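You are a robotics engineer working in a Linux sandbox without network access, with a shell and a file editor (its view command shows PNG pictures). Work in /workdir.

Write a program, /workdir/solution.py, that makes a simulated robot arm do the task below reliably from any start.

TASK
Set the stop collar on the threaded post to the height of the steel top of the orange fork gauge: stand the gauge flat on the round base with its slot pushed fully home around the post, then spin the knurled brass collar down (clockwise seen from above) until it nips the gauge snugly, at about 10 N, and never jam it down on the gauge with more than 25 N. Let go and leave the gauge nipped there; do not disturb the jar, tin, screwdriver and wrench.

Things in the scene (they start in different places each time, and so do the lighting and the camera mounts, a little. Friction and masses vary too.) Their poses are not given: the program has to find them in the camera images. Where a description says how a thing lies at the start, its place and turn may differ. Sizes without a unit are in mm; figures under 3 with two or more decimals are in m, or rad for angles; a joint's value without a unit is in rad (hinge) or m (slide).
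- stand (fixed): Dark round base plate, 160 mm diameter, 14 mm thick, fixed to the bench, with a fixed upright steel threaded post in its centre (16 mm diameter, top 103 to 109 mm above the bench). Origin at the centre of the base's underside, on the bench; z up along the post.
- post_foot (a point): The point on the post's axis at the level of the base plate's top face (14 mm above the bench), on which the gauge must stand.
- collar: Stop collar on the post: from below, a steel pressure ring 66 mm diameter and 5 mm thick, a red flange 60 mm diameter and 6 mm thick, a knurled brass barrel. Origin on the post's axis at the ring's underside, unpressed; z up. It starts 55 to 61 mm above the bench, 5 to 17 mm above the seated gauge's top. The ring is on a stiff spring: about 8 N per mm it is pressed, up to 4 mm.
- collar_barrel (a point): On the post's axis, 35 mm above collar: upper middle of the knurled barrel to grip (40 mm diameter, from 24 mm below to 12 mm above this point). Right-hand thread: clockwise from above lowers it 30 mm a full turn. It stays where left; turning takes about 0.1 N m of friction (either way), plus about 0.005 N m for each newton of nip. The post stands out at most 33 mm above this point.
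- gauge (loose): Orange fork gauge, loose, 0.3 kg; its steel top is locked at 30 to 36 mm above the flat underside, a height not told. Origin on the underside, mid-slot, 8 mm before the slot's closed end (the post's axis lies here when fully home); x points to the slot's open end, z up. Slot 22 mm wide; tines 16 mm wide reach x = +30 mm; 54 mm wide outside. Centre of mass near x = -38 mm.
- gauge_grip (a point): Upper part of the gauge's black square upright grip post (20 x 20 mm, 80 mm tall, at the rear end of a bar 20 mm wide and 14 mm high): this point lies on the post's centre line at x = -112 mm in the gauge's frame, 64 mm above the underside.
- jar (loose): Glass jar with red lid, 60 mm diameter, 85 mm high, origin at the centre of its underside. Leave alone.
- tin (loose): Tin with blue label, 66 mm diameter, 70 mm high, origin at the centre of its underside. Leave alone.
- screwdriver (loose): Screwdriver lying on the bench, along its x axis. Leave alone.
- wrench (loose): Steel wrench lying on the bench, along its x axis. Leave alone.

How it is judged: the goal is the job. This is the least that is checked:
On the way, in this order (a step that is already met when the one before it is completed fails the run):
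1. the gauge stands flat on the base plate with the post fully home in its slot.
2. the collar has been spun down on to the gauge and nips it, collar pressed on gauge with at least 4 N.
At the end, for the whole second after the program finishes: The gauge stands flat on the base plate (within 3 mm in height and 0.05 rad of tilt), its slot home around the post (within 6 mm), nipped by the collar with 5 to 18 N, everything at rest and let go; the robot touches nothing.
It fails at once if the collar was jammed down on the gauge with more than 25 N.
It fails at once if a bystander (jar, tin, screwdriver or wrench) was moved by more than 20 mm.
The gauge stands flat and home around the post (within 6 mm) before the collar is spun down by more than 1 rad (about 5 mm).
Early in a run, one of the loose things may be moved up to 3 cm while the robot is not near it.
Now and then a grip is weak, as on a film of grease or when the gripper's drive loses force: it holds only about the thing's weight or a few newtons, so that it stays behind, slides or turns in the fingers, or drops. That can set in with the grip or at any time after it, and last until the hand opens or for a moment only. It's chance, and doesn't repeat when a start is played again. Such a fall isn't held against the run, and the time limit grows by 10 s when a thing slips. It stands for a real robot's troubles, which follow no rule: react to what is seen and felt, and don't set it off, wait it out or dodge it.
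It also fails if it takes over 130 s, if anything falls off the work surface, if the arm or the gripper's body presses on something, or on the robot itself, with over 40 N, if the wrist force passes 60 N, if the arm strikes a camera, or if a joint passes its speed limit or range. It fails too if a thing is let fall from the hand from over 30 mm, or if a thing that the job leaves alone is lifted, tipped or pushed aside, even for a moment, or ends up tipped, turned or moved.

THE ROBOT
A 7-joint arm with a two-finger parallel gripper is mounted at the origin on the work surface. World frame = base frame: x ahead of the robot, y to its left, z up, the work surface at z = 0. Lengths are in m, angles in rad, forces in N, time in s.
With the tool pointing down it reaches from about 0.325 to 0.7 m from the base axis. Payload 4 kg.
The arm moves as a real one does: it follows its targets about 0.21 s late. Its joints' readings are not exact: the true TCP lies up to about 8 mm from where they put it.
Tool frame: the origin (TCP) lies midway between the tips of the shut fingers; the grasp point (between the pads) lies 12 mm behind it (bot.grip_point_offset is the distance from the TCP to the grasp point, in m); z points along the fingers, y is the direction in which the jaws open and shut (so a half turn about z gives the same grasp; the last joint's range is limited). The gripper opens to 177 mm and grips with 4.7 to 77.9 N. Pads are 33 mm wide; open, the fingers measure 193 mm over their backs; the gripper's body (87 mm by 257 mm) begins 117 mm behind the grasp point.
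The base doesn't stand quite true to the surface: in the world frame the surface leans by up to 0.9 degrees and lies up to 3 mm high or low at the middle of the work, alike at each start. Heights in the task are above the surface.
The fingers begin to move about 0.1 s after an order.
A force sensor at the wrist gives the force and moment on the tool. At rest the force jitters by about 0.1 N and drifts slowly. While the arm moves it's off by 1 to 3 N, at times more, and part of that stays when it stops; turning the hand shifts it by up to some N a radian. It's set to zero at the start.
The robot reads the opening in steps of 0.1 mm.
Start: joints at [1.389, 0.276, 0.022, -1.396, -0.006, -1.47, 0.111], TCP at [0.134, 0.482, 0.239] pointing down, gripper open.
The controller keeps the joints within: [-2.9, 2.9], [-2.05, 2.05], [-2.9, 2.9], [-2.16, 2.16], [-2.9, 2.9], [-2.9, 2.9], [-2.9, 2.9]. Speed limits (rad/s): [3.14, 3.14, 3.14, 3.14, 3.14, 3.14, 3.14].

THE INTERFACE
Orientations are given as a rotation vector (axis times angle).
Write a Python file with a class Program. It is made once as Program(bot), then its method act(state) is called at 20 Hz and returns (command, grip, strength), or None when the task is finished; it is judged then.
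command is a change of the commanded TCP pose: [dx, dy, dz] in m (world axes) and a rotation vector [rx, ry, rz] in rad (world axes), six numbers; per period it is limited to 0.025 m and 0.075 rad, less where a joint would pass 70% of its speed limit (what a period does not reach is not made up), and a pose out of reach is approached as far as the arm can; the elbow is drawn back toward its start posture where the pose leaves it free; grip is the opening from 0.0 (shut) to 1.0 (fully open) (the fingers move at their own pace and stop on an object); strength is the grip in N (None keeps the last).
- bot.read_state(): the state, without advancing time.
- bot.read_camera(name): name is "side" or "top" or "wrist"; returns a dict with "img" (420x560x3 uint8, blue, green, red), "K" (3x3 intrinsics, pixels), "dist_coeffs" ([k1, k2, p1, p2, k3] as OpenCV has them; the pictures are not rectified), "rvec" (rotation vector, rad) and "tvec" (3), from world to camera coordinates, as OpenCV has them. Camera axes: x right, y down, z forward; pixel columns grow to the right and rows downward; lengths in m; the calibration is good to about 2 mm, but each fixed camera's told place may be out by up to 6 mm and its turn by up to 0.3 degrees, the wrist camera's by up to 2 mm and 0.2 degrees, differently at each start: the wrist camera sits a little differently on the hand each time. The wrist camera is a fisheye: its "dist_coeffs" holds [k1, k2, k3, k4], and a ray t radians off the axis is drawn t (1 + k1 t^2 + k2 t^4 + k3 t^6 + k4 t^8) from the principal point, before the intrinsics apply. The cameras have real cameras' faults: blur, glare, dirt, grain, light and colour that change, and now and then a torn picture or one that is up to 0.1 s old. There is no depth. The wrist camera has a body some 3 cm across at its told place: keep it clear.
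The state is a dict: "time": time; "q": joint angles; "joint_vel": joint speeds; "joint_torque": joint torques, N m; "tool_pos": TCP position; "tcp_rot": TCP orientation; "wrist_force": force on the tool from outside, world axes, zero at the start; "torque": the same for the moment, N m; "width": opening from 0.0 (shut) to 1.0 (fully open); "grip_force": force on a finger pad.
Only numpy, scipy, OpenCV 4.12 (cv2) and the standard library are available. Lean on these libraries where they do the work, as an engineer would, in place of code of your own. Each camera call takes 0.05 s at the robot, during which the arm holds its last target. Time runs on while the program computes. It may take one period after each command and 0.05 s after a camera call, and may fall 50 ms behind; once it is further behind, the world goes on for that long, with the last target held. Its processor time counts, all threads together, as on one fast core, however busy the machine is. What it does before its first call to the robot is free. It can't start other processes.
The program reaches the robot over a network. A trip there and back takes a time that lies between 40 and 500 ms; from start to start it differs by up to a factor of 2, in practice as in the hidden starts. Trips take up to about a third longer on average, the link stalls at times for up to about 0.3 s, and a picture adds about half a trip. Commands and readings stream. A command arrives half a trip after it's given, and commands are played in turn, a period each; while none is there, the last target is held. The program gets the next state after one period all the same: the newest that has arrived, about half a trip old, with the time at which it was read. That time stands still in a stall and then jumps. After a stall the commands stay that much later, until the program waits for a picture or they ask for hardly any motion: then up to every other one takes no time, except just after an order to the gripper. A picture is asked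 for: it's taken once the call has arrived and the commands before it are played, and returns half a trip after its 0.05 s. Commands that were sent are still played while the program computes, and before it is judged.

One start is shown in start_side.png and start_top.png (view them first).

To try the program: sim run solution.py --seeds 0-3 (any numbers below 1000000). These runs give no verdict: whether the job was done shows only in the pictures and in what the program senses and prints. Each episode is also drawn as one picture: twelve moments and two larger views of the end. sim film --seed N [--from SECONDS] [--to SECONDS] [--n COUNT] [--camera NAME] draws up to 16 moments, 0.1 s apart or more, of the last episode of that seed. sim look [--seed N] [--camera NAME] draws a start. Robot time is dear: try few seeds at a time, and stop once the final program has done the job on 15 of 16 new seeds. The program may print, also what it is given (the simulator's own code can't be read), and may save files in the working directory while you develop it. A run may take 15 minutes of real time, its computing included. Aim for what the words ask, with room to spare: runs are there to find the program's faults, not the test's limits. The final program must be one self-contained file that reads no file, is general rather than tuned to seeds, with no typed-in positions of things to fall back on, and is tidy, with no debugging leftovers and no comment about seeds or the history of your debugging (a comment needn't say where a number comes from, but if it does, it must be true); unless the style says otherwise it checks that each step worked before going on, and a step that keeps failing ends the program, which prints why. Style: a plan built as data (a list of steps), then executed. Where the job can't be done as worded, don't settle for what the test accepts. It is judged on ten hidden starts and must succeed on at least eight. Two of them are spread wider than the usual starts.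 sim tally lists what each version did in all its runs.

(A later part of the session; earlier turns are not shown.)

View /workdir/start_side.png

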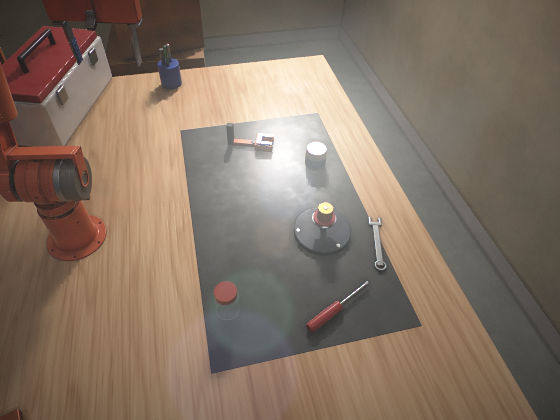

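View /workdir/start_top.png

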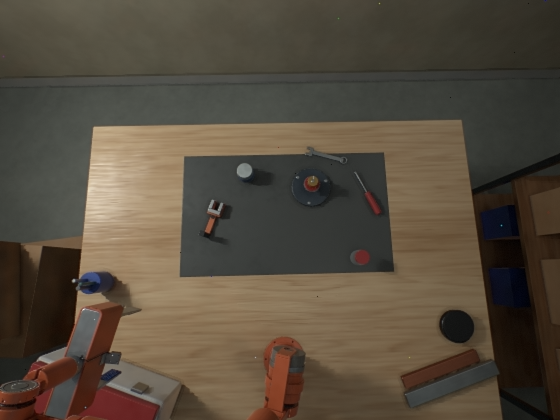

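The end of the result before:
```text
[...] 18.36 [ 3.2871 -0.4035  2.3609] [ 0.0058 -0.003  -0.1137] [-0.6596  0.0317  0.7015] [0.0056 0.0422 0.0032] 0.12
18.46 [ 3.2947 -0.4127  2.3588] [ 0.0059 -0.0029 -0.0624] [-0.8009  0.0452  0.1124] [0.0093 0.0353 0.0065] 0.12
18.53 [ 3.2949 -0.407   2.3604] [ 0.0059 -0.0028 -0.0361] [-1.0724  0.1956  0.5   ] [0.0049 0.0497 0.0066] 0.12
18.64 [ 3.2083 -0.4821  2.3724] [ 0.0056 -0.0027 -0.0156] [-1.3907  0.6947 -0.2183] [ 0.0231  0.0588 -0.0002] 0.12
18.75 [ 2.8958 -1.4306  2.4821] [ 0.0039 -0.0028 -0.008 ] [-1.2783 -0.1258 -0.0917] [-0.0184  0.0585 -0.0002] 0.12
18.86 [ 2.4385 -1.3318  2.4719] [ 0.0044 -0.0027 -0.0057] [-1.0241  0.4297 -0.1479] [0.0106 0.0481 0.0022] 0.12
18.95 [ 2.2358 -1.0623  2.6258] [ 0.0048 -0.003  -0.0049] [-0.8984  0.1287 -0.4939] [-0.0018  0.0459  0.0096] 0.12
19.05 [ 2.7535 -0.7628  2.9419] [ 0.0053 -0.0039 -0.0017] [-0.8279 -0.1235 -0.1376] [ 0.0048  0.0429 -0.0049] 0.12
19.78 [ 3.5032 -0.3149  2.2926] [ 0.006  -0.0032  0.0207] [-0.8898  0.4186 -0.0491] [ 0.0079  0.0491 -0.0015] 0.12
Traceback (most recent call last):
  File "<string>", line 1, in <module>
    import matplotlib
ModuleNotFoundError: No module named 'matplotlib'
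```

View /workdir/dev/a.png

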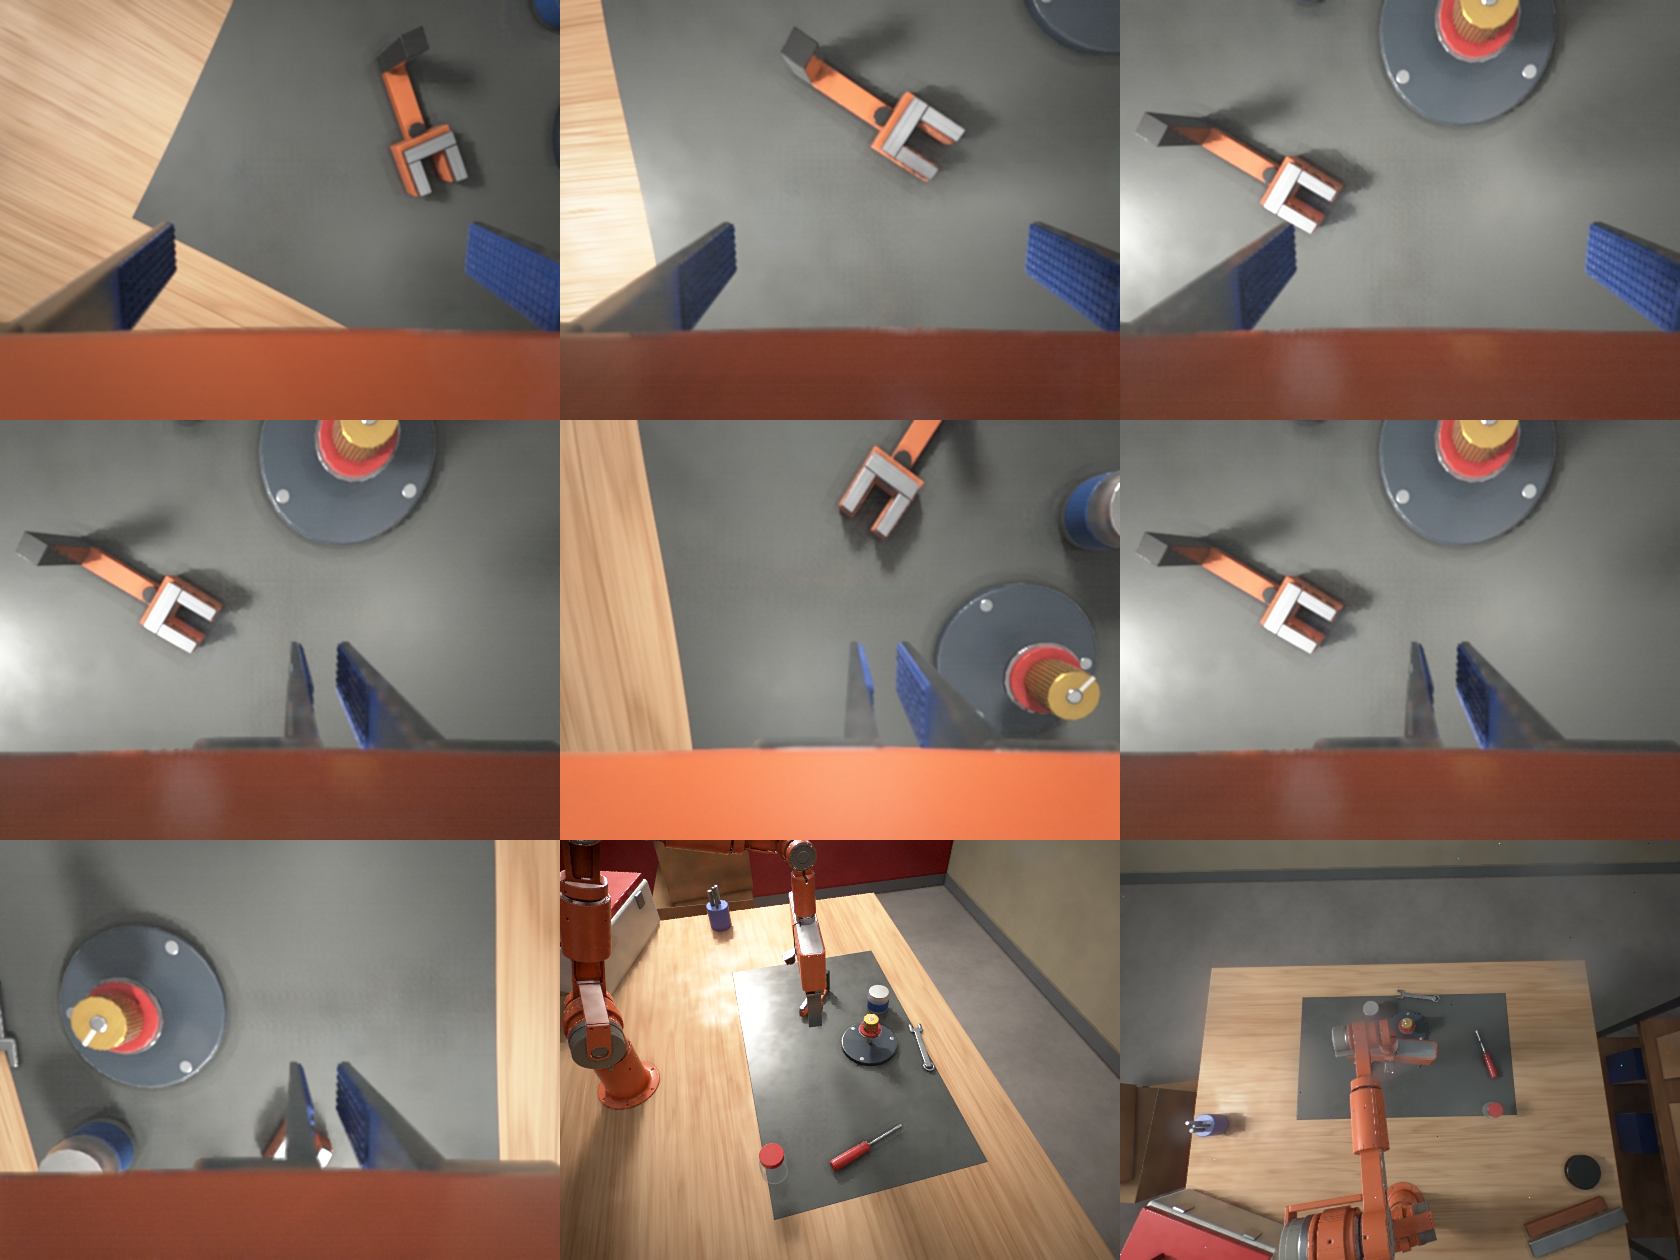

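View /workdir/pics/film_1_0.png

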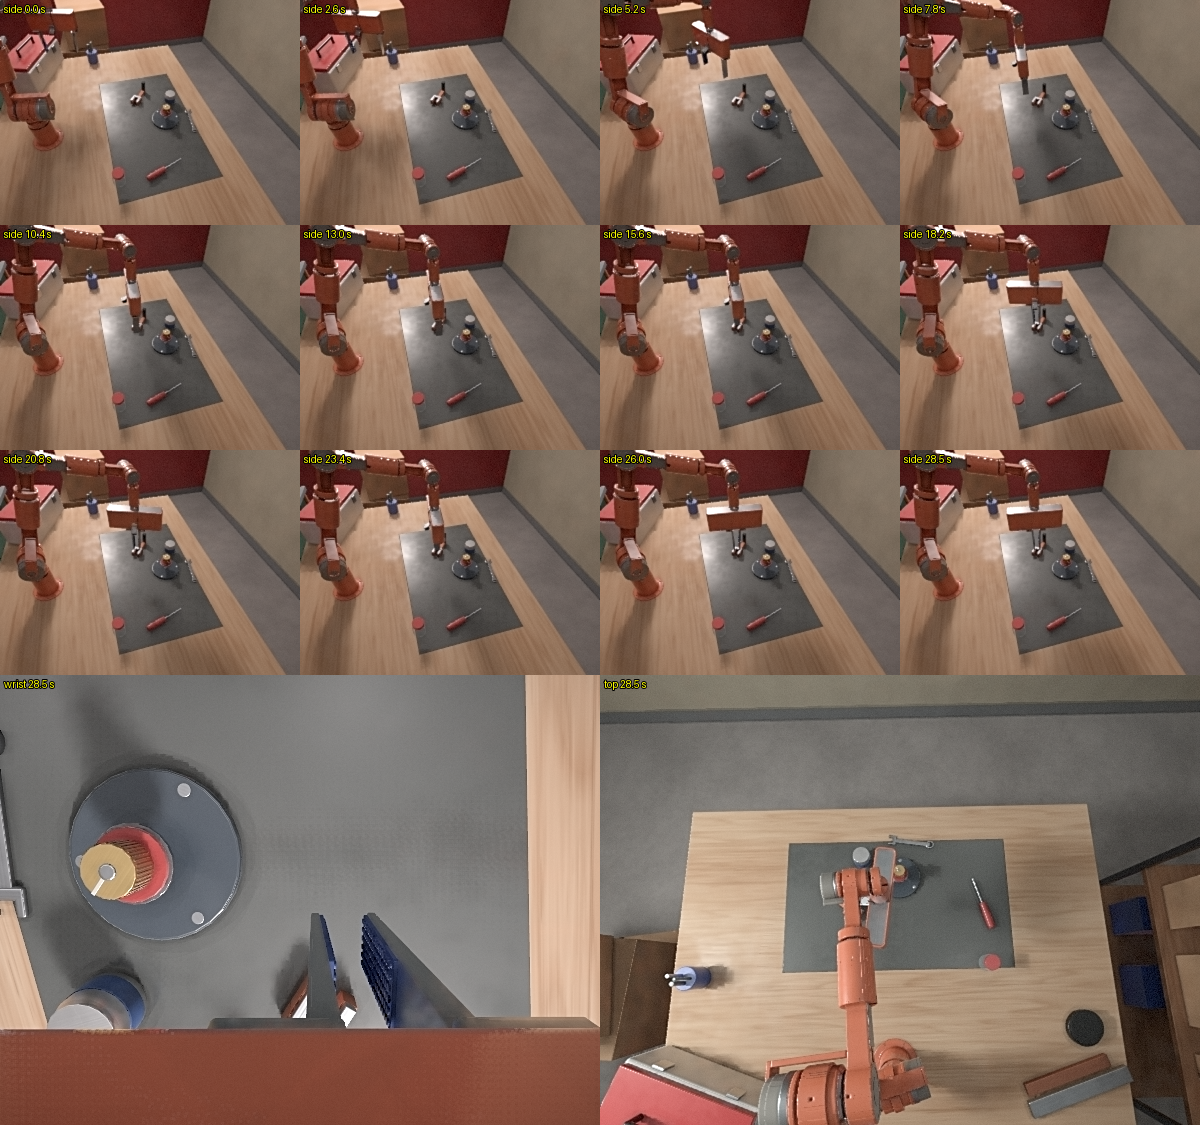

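```bash
cd /workdir; cat > dev/cam.py <<'E'
import numpy as np, cv2
class View:
    def __init__(s,c,fish):
        s.img=c['img'];s.K=np.array(c['K']);s.d=np.array(c['dist_coeffs']);s.R=cv2.Rodrigues(np.array(c['rvec'],float))[0];s.t=np.ravel(c['tvec']);s.C=-s.R.T@s.t;s.fish=fish
    def proj(s,P):
        X=np.asarray(P)@s.R.T+s.t
        r=np.hypot(X[...,0],X[...,1])+1e-12
        if s.fish:
            t=np.arctan2(r,X[...,2]);t=np.minimum(t,0.85);k=s.d;t2=t*t
            f=t*(1+t2*(k[0]+t2*(k[1]+t2*(k[2]+t2*k[3]))))/r
        else: f=1/X[...,2]
        return np.stack([s.K[0,0]*X[...,0]*f+s.K[0,2],s.K[1,1]*X[...,1]*f+s.K[1,2]],-1)
    def ortho(s,c,z,half,res,yaw=0):
        g=np.arange(-half,half,res);u,v=np.meshgrid(g,-g)
        P=np.stack([c[0]+u*np.cos(yaw)-v*np.sin(yaw),c[1]+u*np.sin(yaw)+v*np.cos(yaw),0*u+z],-1)
        m=s.proj(P).astype('f4');return cv2.remap(s.img,m[...,0],m[...,1],cv2.INTER_CUBIC)
E
python3 -c "
import sys;sys.path.insert(0,'dev')
from cam import *
import pickle
log,pics=pickle.load(open('dev/p1.pkl','rb'))
V=[View(c,True) for n,c,s in pics if n=='wrist'][1:]
o=[V[i].ortho((0.49,0.185),0.014,0.12,0.0004) for i in (0,1,2,4)]+[V[i].ortho((0.6,0.0),0.014,0.12,0.0004) for i in (4,6)]
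for im in o:
  for k in range(0,600,50):
    im[k,::4]=(0,255,0);im[::4,k]=(0,255,0)
cv2.imwrite('dev/a.png',np.vstack([np.hstack(o[:3]),np.hstack(o[3:])]))
from scipy.spatial.transform import Rotation as Ro
np.set_printoptions(precision=4,suppress=True,linewidth=200)
yaw=np.unwrap([np.arctan2(*Ro.from_rotvec(s['tcp_rot']).as_matrix()[1::-1,0]) for s,_,_ in log])
W=np.array([np.r_[s['wrist_force'],s['torque']] for s,_,_ in log])
for A in (np.c_[yaw*0+1,np.cos(yaw),np.sin(yaw)],np.c_[yaw*0+1,yaw],np.c_[yaw*0+1,np.cos(yaw),np.sin(yaw),yaw]):
  x=np.linalg.lstsq(A,W,rcond=None)[0];print(x,(W-A@x).std(0))
for i in range(280,len(log),4): print(round(log[i][0]['time'],2),round(yaw[i],2),(W-A@x)[i],W[i,5],log[i][0]['joint_torque'][6])
t=np.linspace(0,1,11);k=V[0].d;print(t*(1+k[0]*t**2+k[1]*t**4+k[2]*t**6+k[3]*t**8))
"
```

View /workdir/dev/a.png

```text
[[-1.1143 -4.7998 -0.0764 -0.1701  0.053  -0.0469]
 [ 4.9251  0.4893 -0.0052  0.0086 -0.1791 -0.0033]
 [-0.3831  4.9444 -0.0722  0.1781  0.0132  0.0482]] [0.3267 0.3725 0.3647 0.0137 0.0102 0.0037]
[[ 2.7466 -4.3406 -0.081  -0.1607 -0.0875 -0.0487]
 [-1.0897  3.5437 -0.0543  0.1293  0.0393  0.0358]] [1.6183 0.5297 0.3646 0.0184 0.0585 0.0054]
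[[-1.1109 -4.7918 -0.0804 -0.1696  0.0531 -0.0468]
 [ 4.9226  0.4832 -0.0022  0.0082 -0.1792 -0.0033]
 [-0.5059  4.6528  0.0701  0.1591  0.0091  0.0457]
 [ 0.0915  0.2171 -0.106   0.0141  0.0031  0.0018]] [0.3266 0.3718 0.3645 0.0136 0.0102 0.0037]
19.05 1.5 [ 0.3039 -0.3327  0.032  -0.0062 -0.0113 -0.0062] -0.004883642663775514 -0.14427188807724303
19.87 1.5 [ 0.0872 -0.0218  0.0801  0.0004 -0.0019 -0.0029] -0.0015934257645111637 -0.15216065339902946
20.05 1.5 [ 0.0283  0.129   0.0099  0.0089 -0.0043 -0.0032] -0.0019496992806463356 -0.1634879747667372
20.27 1.49 [ 0.1756 -0.3915 -0.1452 -0.0104 -0.0028  0.0034] 0.0045744550288769215 0.16843561220640232
20.48 1.42 [ 0.0095 -0.1133  0.1411 -0.0043 -0.014  -0.0026] -0.0021141486332900026 0.11676898249236936
20.68 1.3 [ 0.4252 -0.1913 -0.5593 -0.0059 -0.0011  0.003 ] 0.001616241305870919 0.13827589134785345
20.88 1.12 [ 0.0799 -0.1832 -0.2211  0.0021  0.0094  0.001 ] -0.0041675680546722875 0.17422197388279276
21.06 0.93 [-0.2272 -0.5392 -0.0468 -0.002   0.0083  0.0029] -0.007638345625332178 0.15880969837134462
21.26 0.69 [ 0.9286 -0.0271  0.243   0.0103 -0.0001 -0.0018] -0.02079133608915423 0.17523563115105506
21.48 0.42 [-0.2826 -0.0805  0.0405  0.0131  0.0002 -0.0015] -0.03180391067991413 0.13835866266223876
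21.68 0.21 [ 0.0195  0.5206  0.1343 -0.0044  0.011  -0.0001] -0.04013527690203821 0.14583414364963745
21.88 0.05 [ 0.181  -0.1357  0.4124  0.0064  0.0019 -0.0041] -0.052083999176056564 0.12910027995484316
22.08 -0.06 [ 0.2989 -0.2628  0.3316  0.0022  0.0014 -0.0038] -0.056868105664394195 0.17546331632790207
22.24 -0.09 [-0.2986  0.3573  0.1332  0.0336  0.0077 -0.0015] -0.05614270059984796 0.1530872271624989
22.47 -0.1 [-0.0481  0.2536  0.0456  0.0113 -0.0039  0.0046] -0.050380782545277746 0.16823558947657824
22.68 -0.1 [ 0.0281 -0.1522 -0.0645 -0.0013  0.0009  0.0004] -0.054535521107381 0.14904565424953392
23.48 -0.1 [ 0.0823 -0.0947  0.0563  0.0058  0.0046 -0.0042] -0.059060109195748556 0.14873046958753766
23.67 -0.1 [-0.0159 -0.06   -0.0283  0.0038  0.0014  0.0015] -0.05344237033998666 0.18663040907461337
23.86 -0.11 [ 0.2649  0.0057 -0.0888 -0.0098 -0.0045  0.0073] -0.048194358163304286 0.1484091511484842
24.06 -0.17 [-0.0991  0.173  -0.6842 -0.0003 -0.007   0.0024] -0.055978347009415654 0.15160209527384014
24.06 -0.17 [-0.0991  0.173  -0.6842 -0.0003 -0.007   0.0024] -0.055978347009415654 0.15160209527384014
24.48 -0.45 [-0.3889 -0.0293  0.0725  0.0087  0.0056 -0.003 ] -0.07338215475066545 0.1451029307550376
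24.66 -0.52 [-0.2089  0.5446  0.3926  0.0053  0.0023  0.0047] -0.06873491018625105 0.16819533464695308
24.84 -0.68 [ 0.8987 -0.0306 -0.4459 -0.0067  0.0014  0.0018] -0.07766056504839576 0.1788714310176477
25.07 -0.95 [ 0.4966  0.2211 -0.3051  0.0061  0.0011  0.0045] -0.08311838590484613 0.189244735223361
25.27 -1.17 [ 0.2221 -0.9292 -0.0174 -0.0025 -0.0028 -0.0015] -0.09383311171343765 0.15364213735005453
25.47 -1.38 [ 0.3466  0.3    -0.0703 -0.007   0.0053 -0.0052] -0.10008364178496393 0.19215601277332728
25.67 -1.55 [-0.4299  0.1625  0.1973 -0.0024 -0.0036 -0.0013] -0.09666533482408152 0.1789558667718492
25.87 -1.66 [ 0.1831  0.1549 -0.1545  0.0061  0.0042  0.0017] -0.09344165418411837 0.15561038410226766
26.05 -1.69 [-0.0553  0.2128  0.2258  0.0149  0.0077  0.0025] -0.09233985090508877 0.1431727682139108
[0.     0.1004 0.2033 0.3122 0.4317 0.5658 0.7154 0.875  1.0313 1.1683 1.2845]
```

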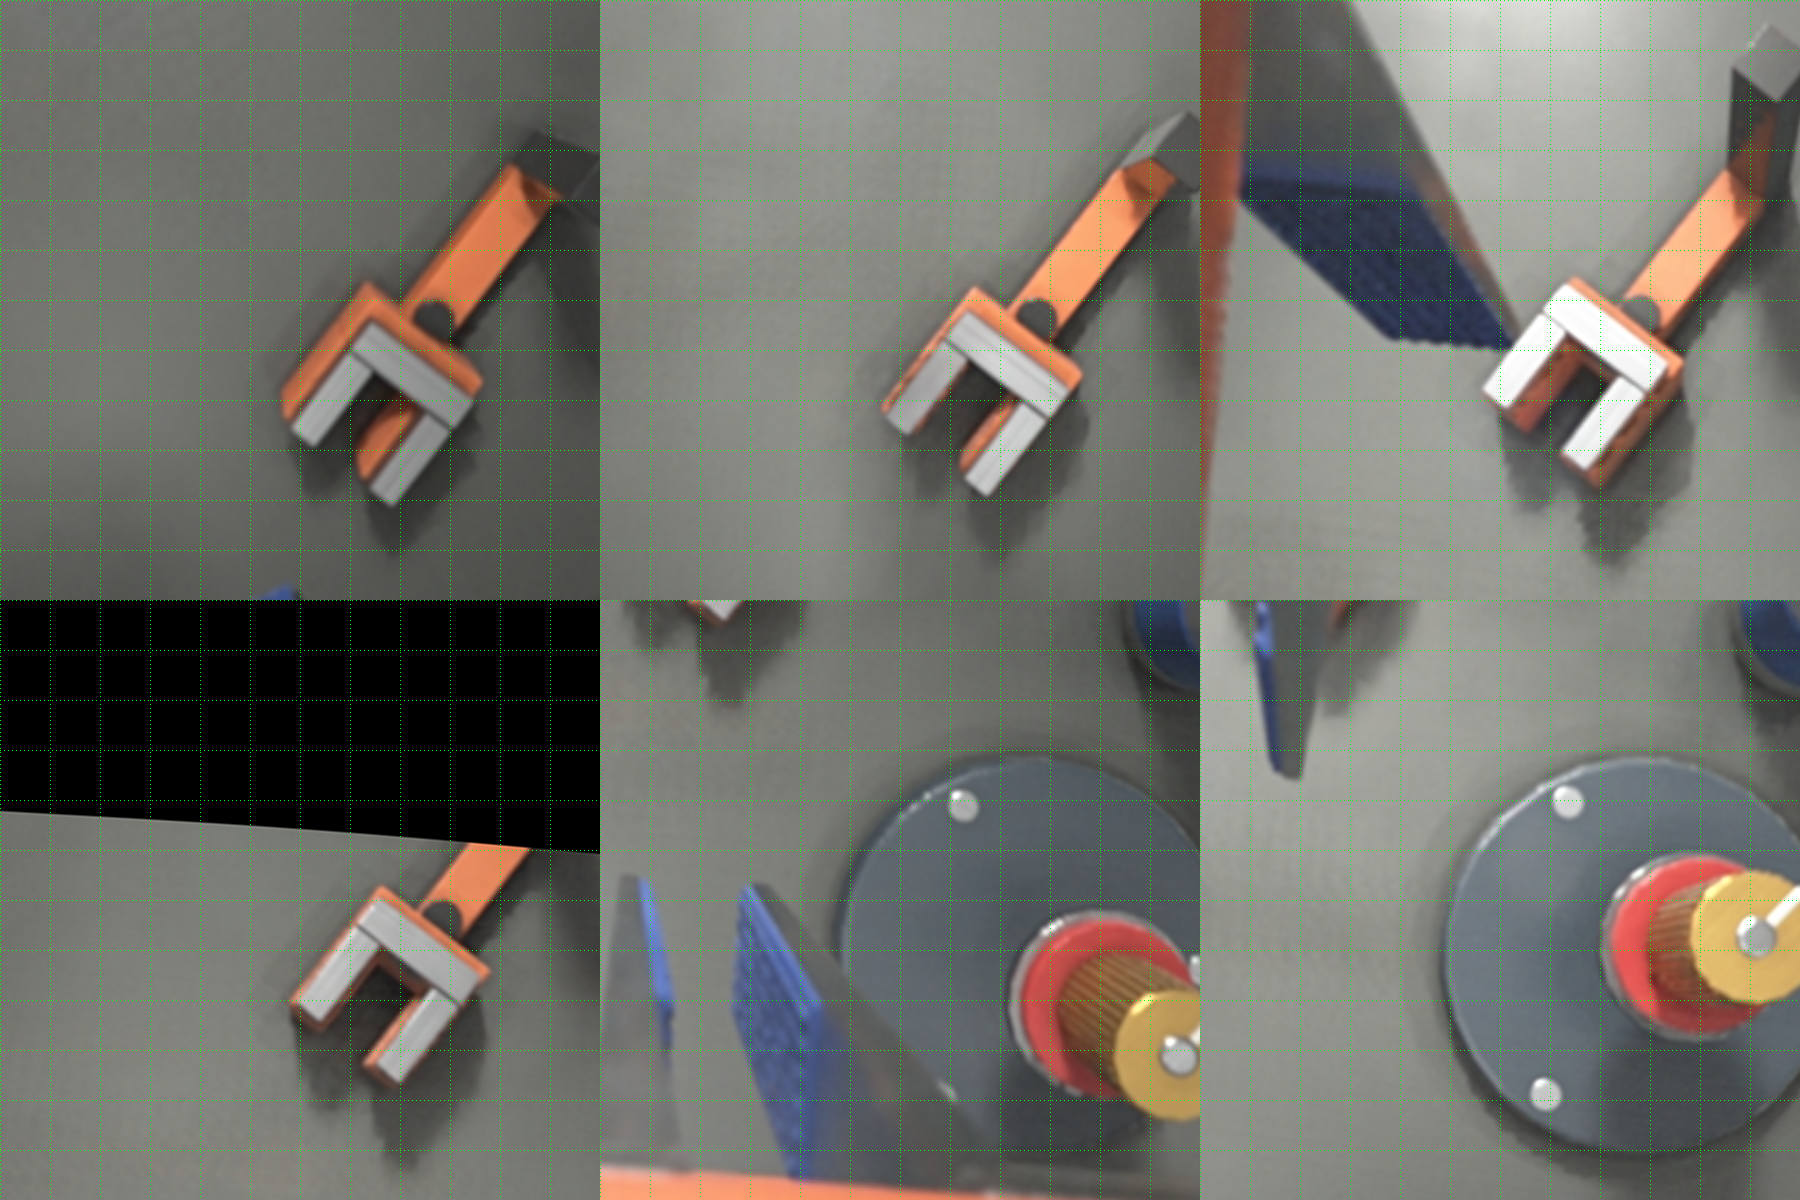

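```bash
cd /workdir; python3 -c "
import sys;sys.path.insert(0,'dev')
from cam import *
import pickle
log,pics=pickle.load(open('dev/p1.pkl','rb'))
V=[View(c,True) for n,c,s in pics if n=='wrist'][1:]
yaw=np.radians(-127.5);c=np.array([0.526,0.151])
o=[]
for i in (0,1,2,4):
  im=V[i].ortho(c-0.04*np.array([np.cos(yaw),np.sin(yaw)]),0.033,0.1,0.0002,yaw)[250:750].copy()
  for k in range(0,1000,50):
    if k<500: im[k,::5]=(0,255,0)
    im[::5,k]=(0,255,0)
  cv2.circle(im,(700,250),3,(255,0,0),-1)
  o.append(im)
cv2.imwrite('dev/a.png',np.vstack([np.hstack(o[:2]),np.hstack(o[2:])]))
"
```

View /workdir/dev/a.png

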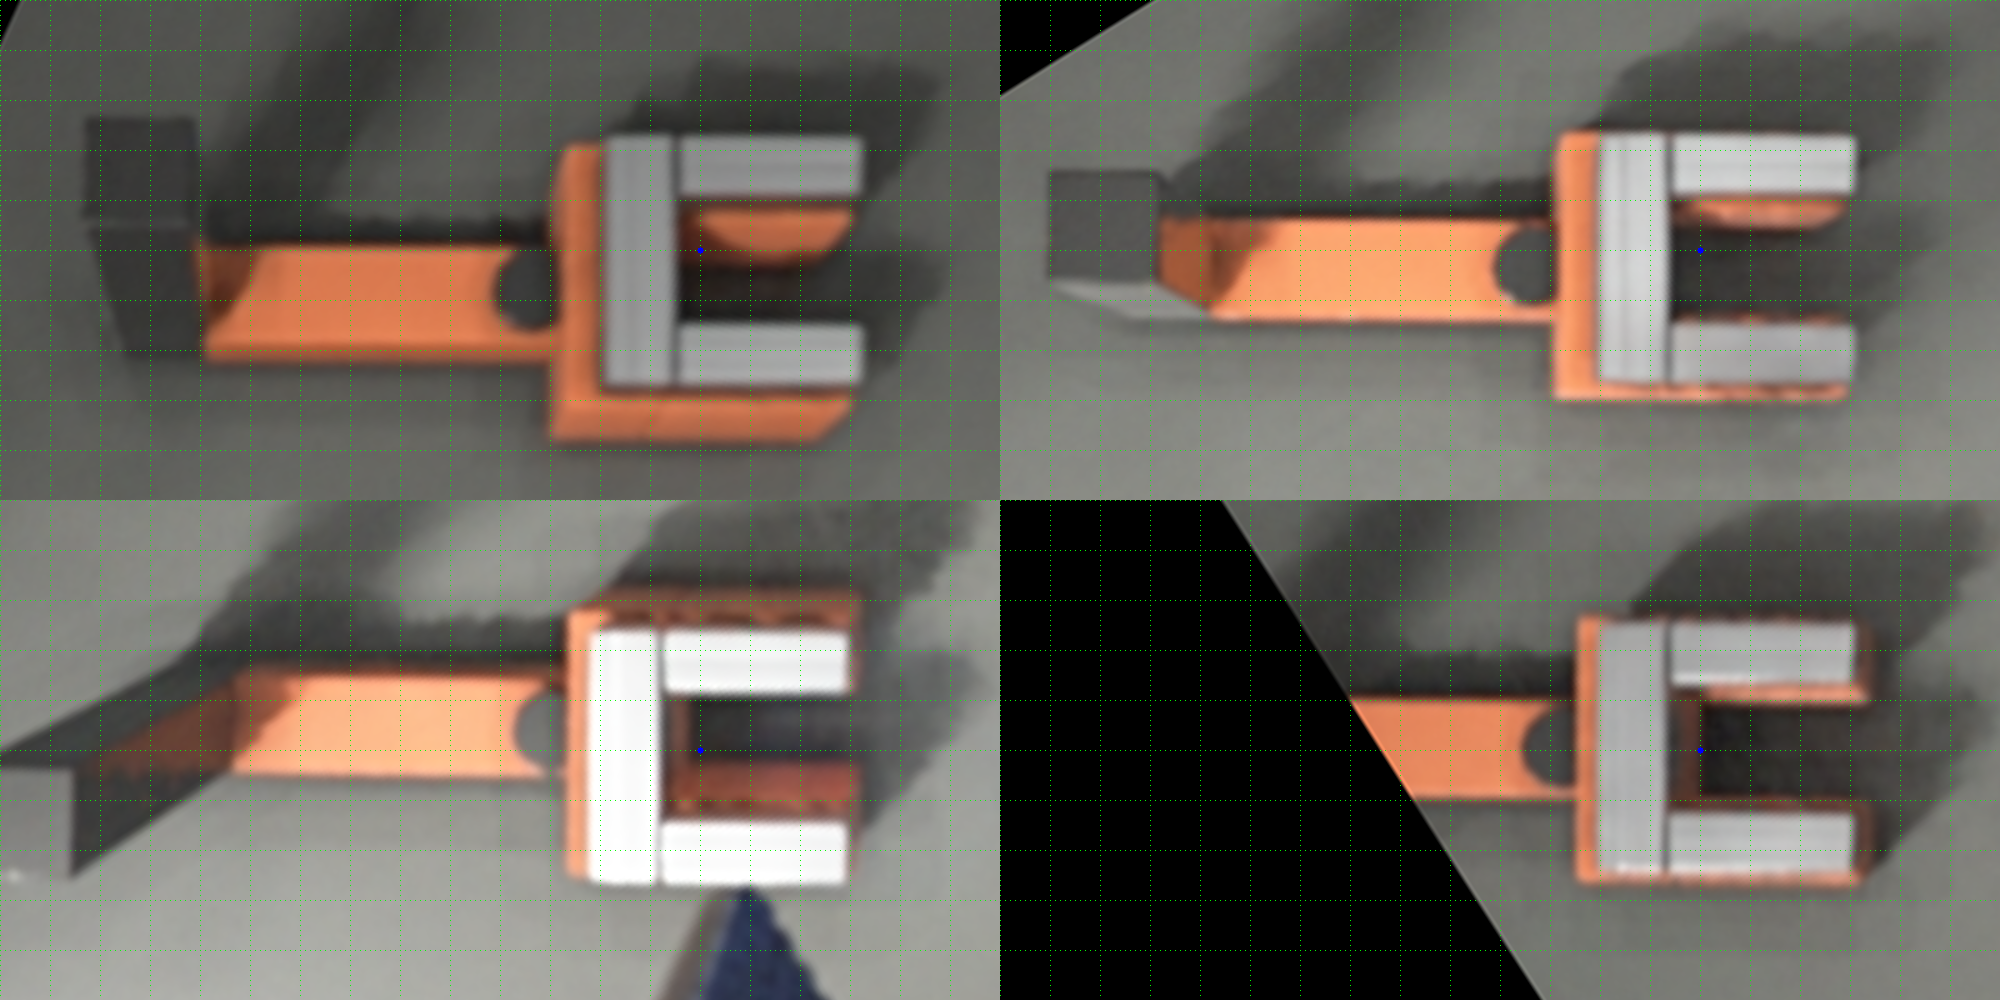

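```bash
cd /workdir; cat > dev/probe2.py <<'E'
import numpy as np, pickle, cv2
from scipy.spatial.transform import Rotation as Ro
np.set_printoptions(precision=4,suppress=True,linewidth=200)
def down(y): return Ro.from_rotvec([0,0,y])*Ro.from_rotvec([np.pi,0,0])
U=lambda a:np.array([np.cos(a),np.sin(a),0])
class Program:
    def __init__(s,bot):
        s.bot=bot; s.g=s.run(); s.log=[]; s.pics=[]; s.grip=0.33; s.str=60; s.tag=''
    def snap(s,n='wrist'):
        c=s.bot.read_camera(n); s.pics.append((n,c,s.bot.read_state(),s.tag))
    def to(s,p,y):
        R=down(y); c=np.r_[p-s.p,(R*s.R.inv()).as_rotvec()]; s.p=np.array(p);s.R=R;s.y=y
        return c,s.grip,s.str
    def wait(s,T):
        for i in range(int(T*20)): yield s.to(s.p,s.y)
    def move(s,p,y,T,w=0.7):
        n=int(T*20); p0=s.p.copy(); y0=s.y
        for i in range(1,n+1):
            u=i/n; u=u*u*(3-2*u)
            yield s.to(p0+(np.array(p)-p0)*u,y0+(y-y0)*u)
        yield from s.wait(w)
    def W(s,n=5): return np.mean([np.r_[l[0]['wrist_force'],l[0]['torque']] for l in s.log[-n:]],0)
    def guard(s,d,v,L,lim):
        W0=s.W()
        for i in range(int(L/v*20)):
            yield s.to(s.p+np.array(d)*v/20,s.y)
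            if -(s.W(3)-W0)[:3]@d>lim: break
        yield from s.wait(1); print(s.tag,s.st['tool_pos'],s.p,s.W()-W0)
    def run(s):
        s.p=np.array([0.134,0.482,0.239]); s.R=Ro.from_rotvec(s.st['tcp_rot']); s.y=1.305
        g=np.radians(-127.5); o=np.array([0.526,0.151,0])+0.0025*U(g)-0.0018*U(g+np.pi/2); gp=o-0.112*U(g)
        S=np.array([0.658,-0.022,0]); Z=np.array([0,0,1.]); y=g+np.pi/2
        s.tag='look'
        yield from s.move(gp+0.12*Z,y,3); s.snap()
        yield from s.move(gp+0.044*Z,y,1.5); s.snap()
        s.tag='close'; s.grip=0; yield from s.wait(1.2); s.snap()
        s.tag='lift'; yield from s.move(gp+0.068*Z,y,1); s.snap()
        h=-0.6; y=h+np.pi/2
        s.tag='carry'; yield from s.move(S-0.26*U(h)+0.068*Z,y,3); s.snap()
        yield from s.move(S-0.18*U(h)+0.064*Z,y,1.5); s.snap()
        s.tag='touch'; yield from s.guard(-Z,0.003,0.012,2.0); s.snap()
        s.tag='up'; yield from s.move(s.p+0.003*Z,y,0.7)
        s.tag='in'; yield from s.guard(U(h),0.012,0.026,4.0); s.snap()
        yield from s.guard(U(h),0.012,0.034,4.0)
        s.tag='home'; yield from s.guard(U(h),0.003,0.014,3.0); s.snap()
        s.tag='set'; yield from s.guard(-Z,0.002,0.006,3.0)
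        s.tag='open'; s.grip=0.33; yield from s.wait(0.8)
        yield from s.move(s.p*[1,1,0]+0.135*Z,y,1.2,0); s.grip=0.4
        s.tag='wind'; yield from s.move(S+0.135*Z,y,1.5); s.snap()
        yield from s.move(S+0.135*Z,2.3,1.5); s.snap()
        yield from s.move(S+0.082*Z,2.3,1.5); s.snap()
        s.tag='grip'; s.grip=0; s.str=10; yield from s.wait(1.5); print(s.W()); s.str=30;yield from s.wait(1); print(s.W()); s.snap()
        s.tag='stiff'; p0=s.p.copy()
        for d in ([1,0,0],[0,1,0],[0,0,1]):
            yield from s.move(p0+0.001*np.array(d),2.3,0.2,0.9); print(d,s.W(),s.st['tool_pos'])
        yield from s.move(p0,2.3,0.2,0.9)
        s.tag='turn'; T=[]
        for i in range(300):
            yield s.to(s.p-Z*0.015*0.03/2/np.pi,s.y-0.015)
            yw=s.y+0.17
            T.append(s.W(4)[5]+0.0469+0.0033*np.cos(yw)-0.0482*np.sin(yw))
            if i>50 and T[-1]<np.median(T[30:i-10])-1: break
            if i>50 and abs(T[-1]-np.median(T[30:i-10]))>0.035: break
        yield from s.wait(1); s.snap()
        s.tag='rel'; s.grip=0.4; yield from s.wait(1); yield from s.move(s.p+0.06*Z,s.y,1); s.snap()
        pickle.dump((s.log,s.pics),open('/workdir/dev/p2.pkl','wb'))
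    def act(s,st):
        s.st=st
        if hasattr(s,'p'): s.log.append((st,s.p.copy(),s.y,s.tag))
        return next(s.g,None)
E
time sim run dev/probe2.py --seeds 0; python3 -c "
import cv2,numpy as np,pickle
log,pics=pickle.load(open('dev/p2.pkl','rb'))
w=[p[1]['img'] for p in pics];w+=[w[0]*0]*(16-len(w))
cv2.imwrite('dev/a.png',np.vstack([np.hstack(w[i:i+4]) for i in (0,4,8,12)]))"
```

View /workdir/dev/a.png

```text
seed 0: ran (66.41 s)
  peaks (forces smoothed over 0.04 s; joint_speed as a share of its limit): {'wrist_N': 42.69, 'joint_speed': 0.39}
  printed:
    touch [0.509  0.08   0.0568] [0.5094 0.0796 0.0562] [-4.5344  1.2947 12.7176 -0.5388  0.4077 -0.2182]
    in [0.5304 0.0649 0.0587] [0.5307 0.0651 0.0592] [ 1.5355 -0.6193 -9.7701  0.4728  0.2283  0.1063]
    in [0.5337 0.0632 0.0589] [0.5416 0.0576 0.0592] [-19.2273   9.4872  18.1747   1.7019   4.3644  -0.3518]
    home [0.5339 0.0632 0.059 ] [0.5447 0.0555 0.0592] [-6.7501  3.0264  7.0135  0.5571  1.4993 -0.0747]
    set [0.5338 0.0633 0.0588] [0.5447 0.0555 0.0571] [-2.3121  0.1307  7.3102 -0.1292  0.4829 -0.0418]
    [-4.4679 -0.8922  0.1147 -0.0105  0.2087 -0.015 ]
    [-4.2617 -0.8745 -0.0128 -0.0357  0.181  -0.0133]
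    [1, 0, 0] [-4.6406 -0.2594  0.0911  0.1332  0.2114 -0.0099] [ 0.658  -0.022   0.0815]
    [0, 1, 0] [-7.8746 -0.7061  5.4614  0.0164  1.1388 -0.0005] [ 0.6581 -0.022   0.0814]
    [0, 0, 1] [-6.311  -0.1346  4.9866  0.1351  0.7367 -0.0122] [ 0.6581 -0.022   0.0814]
seed 0 drawn, picture: /workdir/pics/film_2_0.png
1 run

real	1m1.610s
user	0m0.025s
sys	0m0.012s
```

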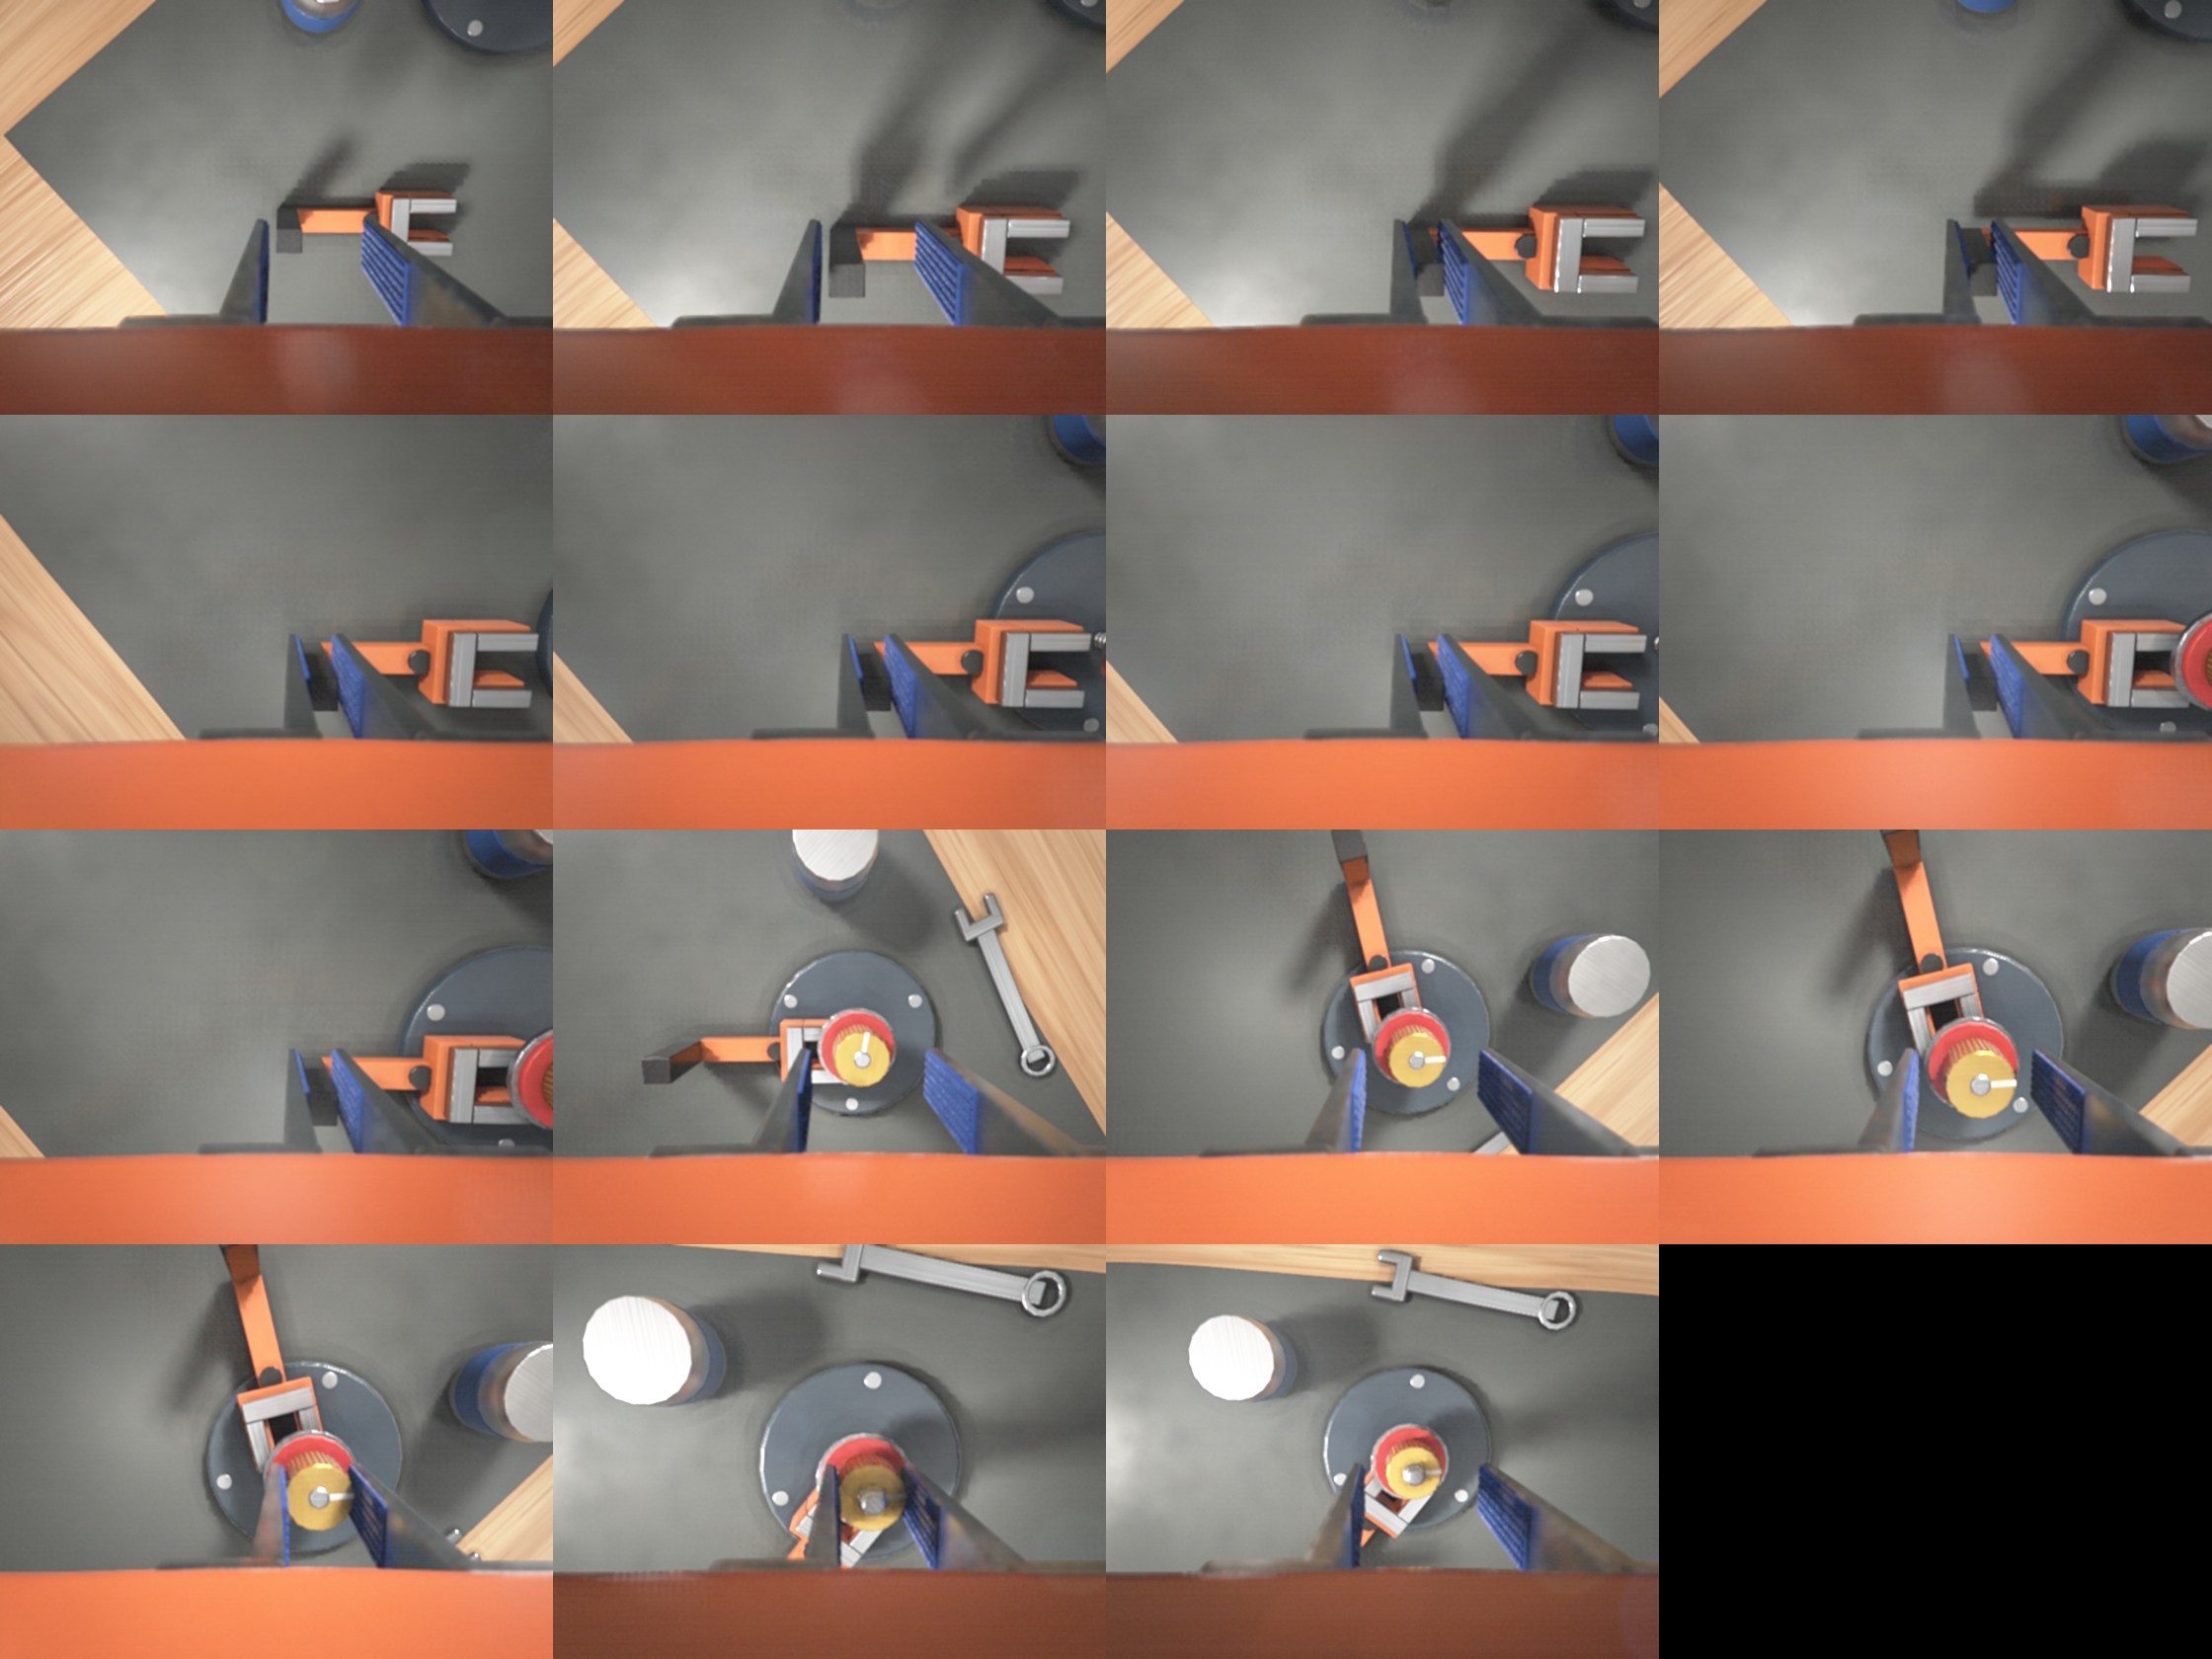

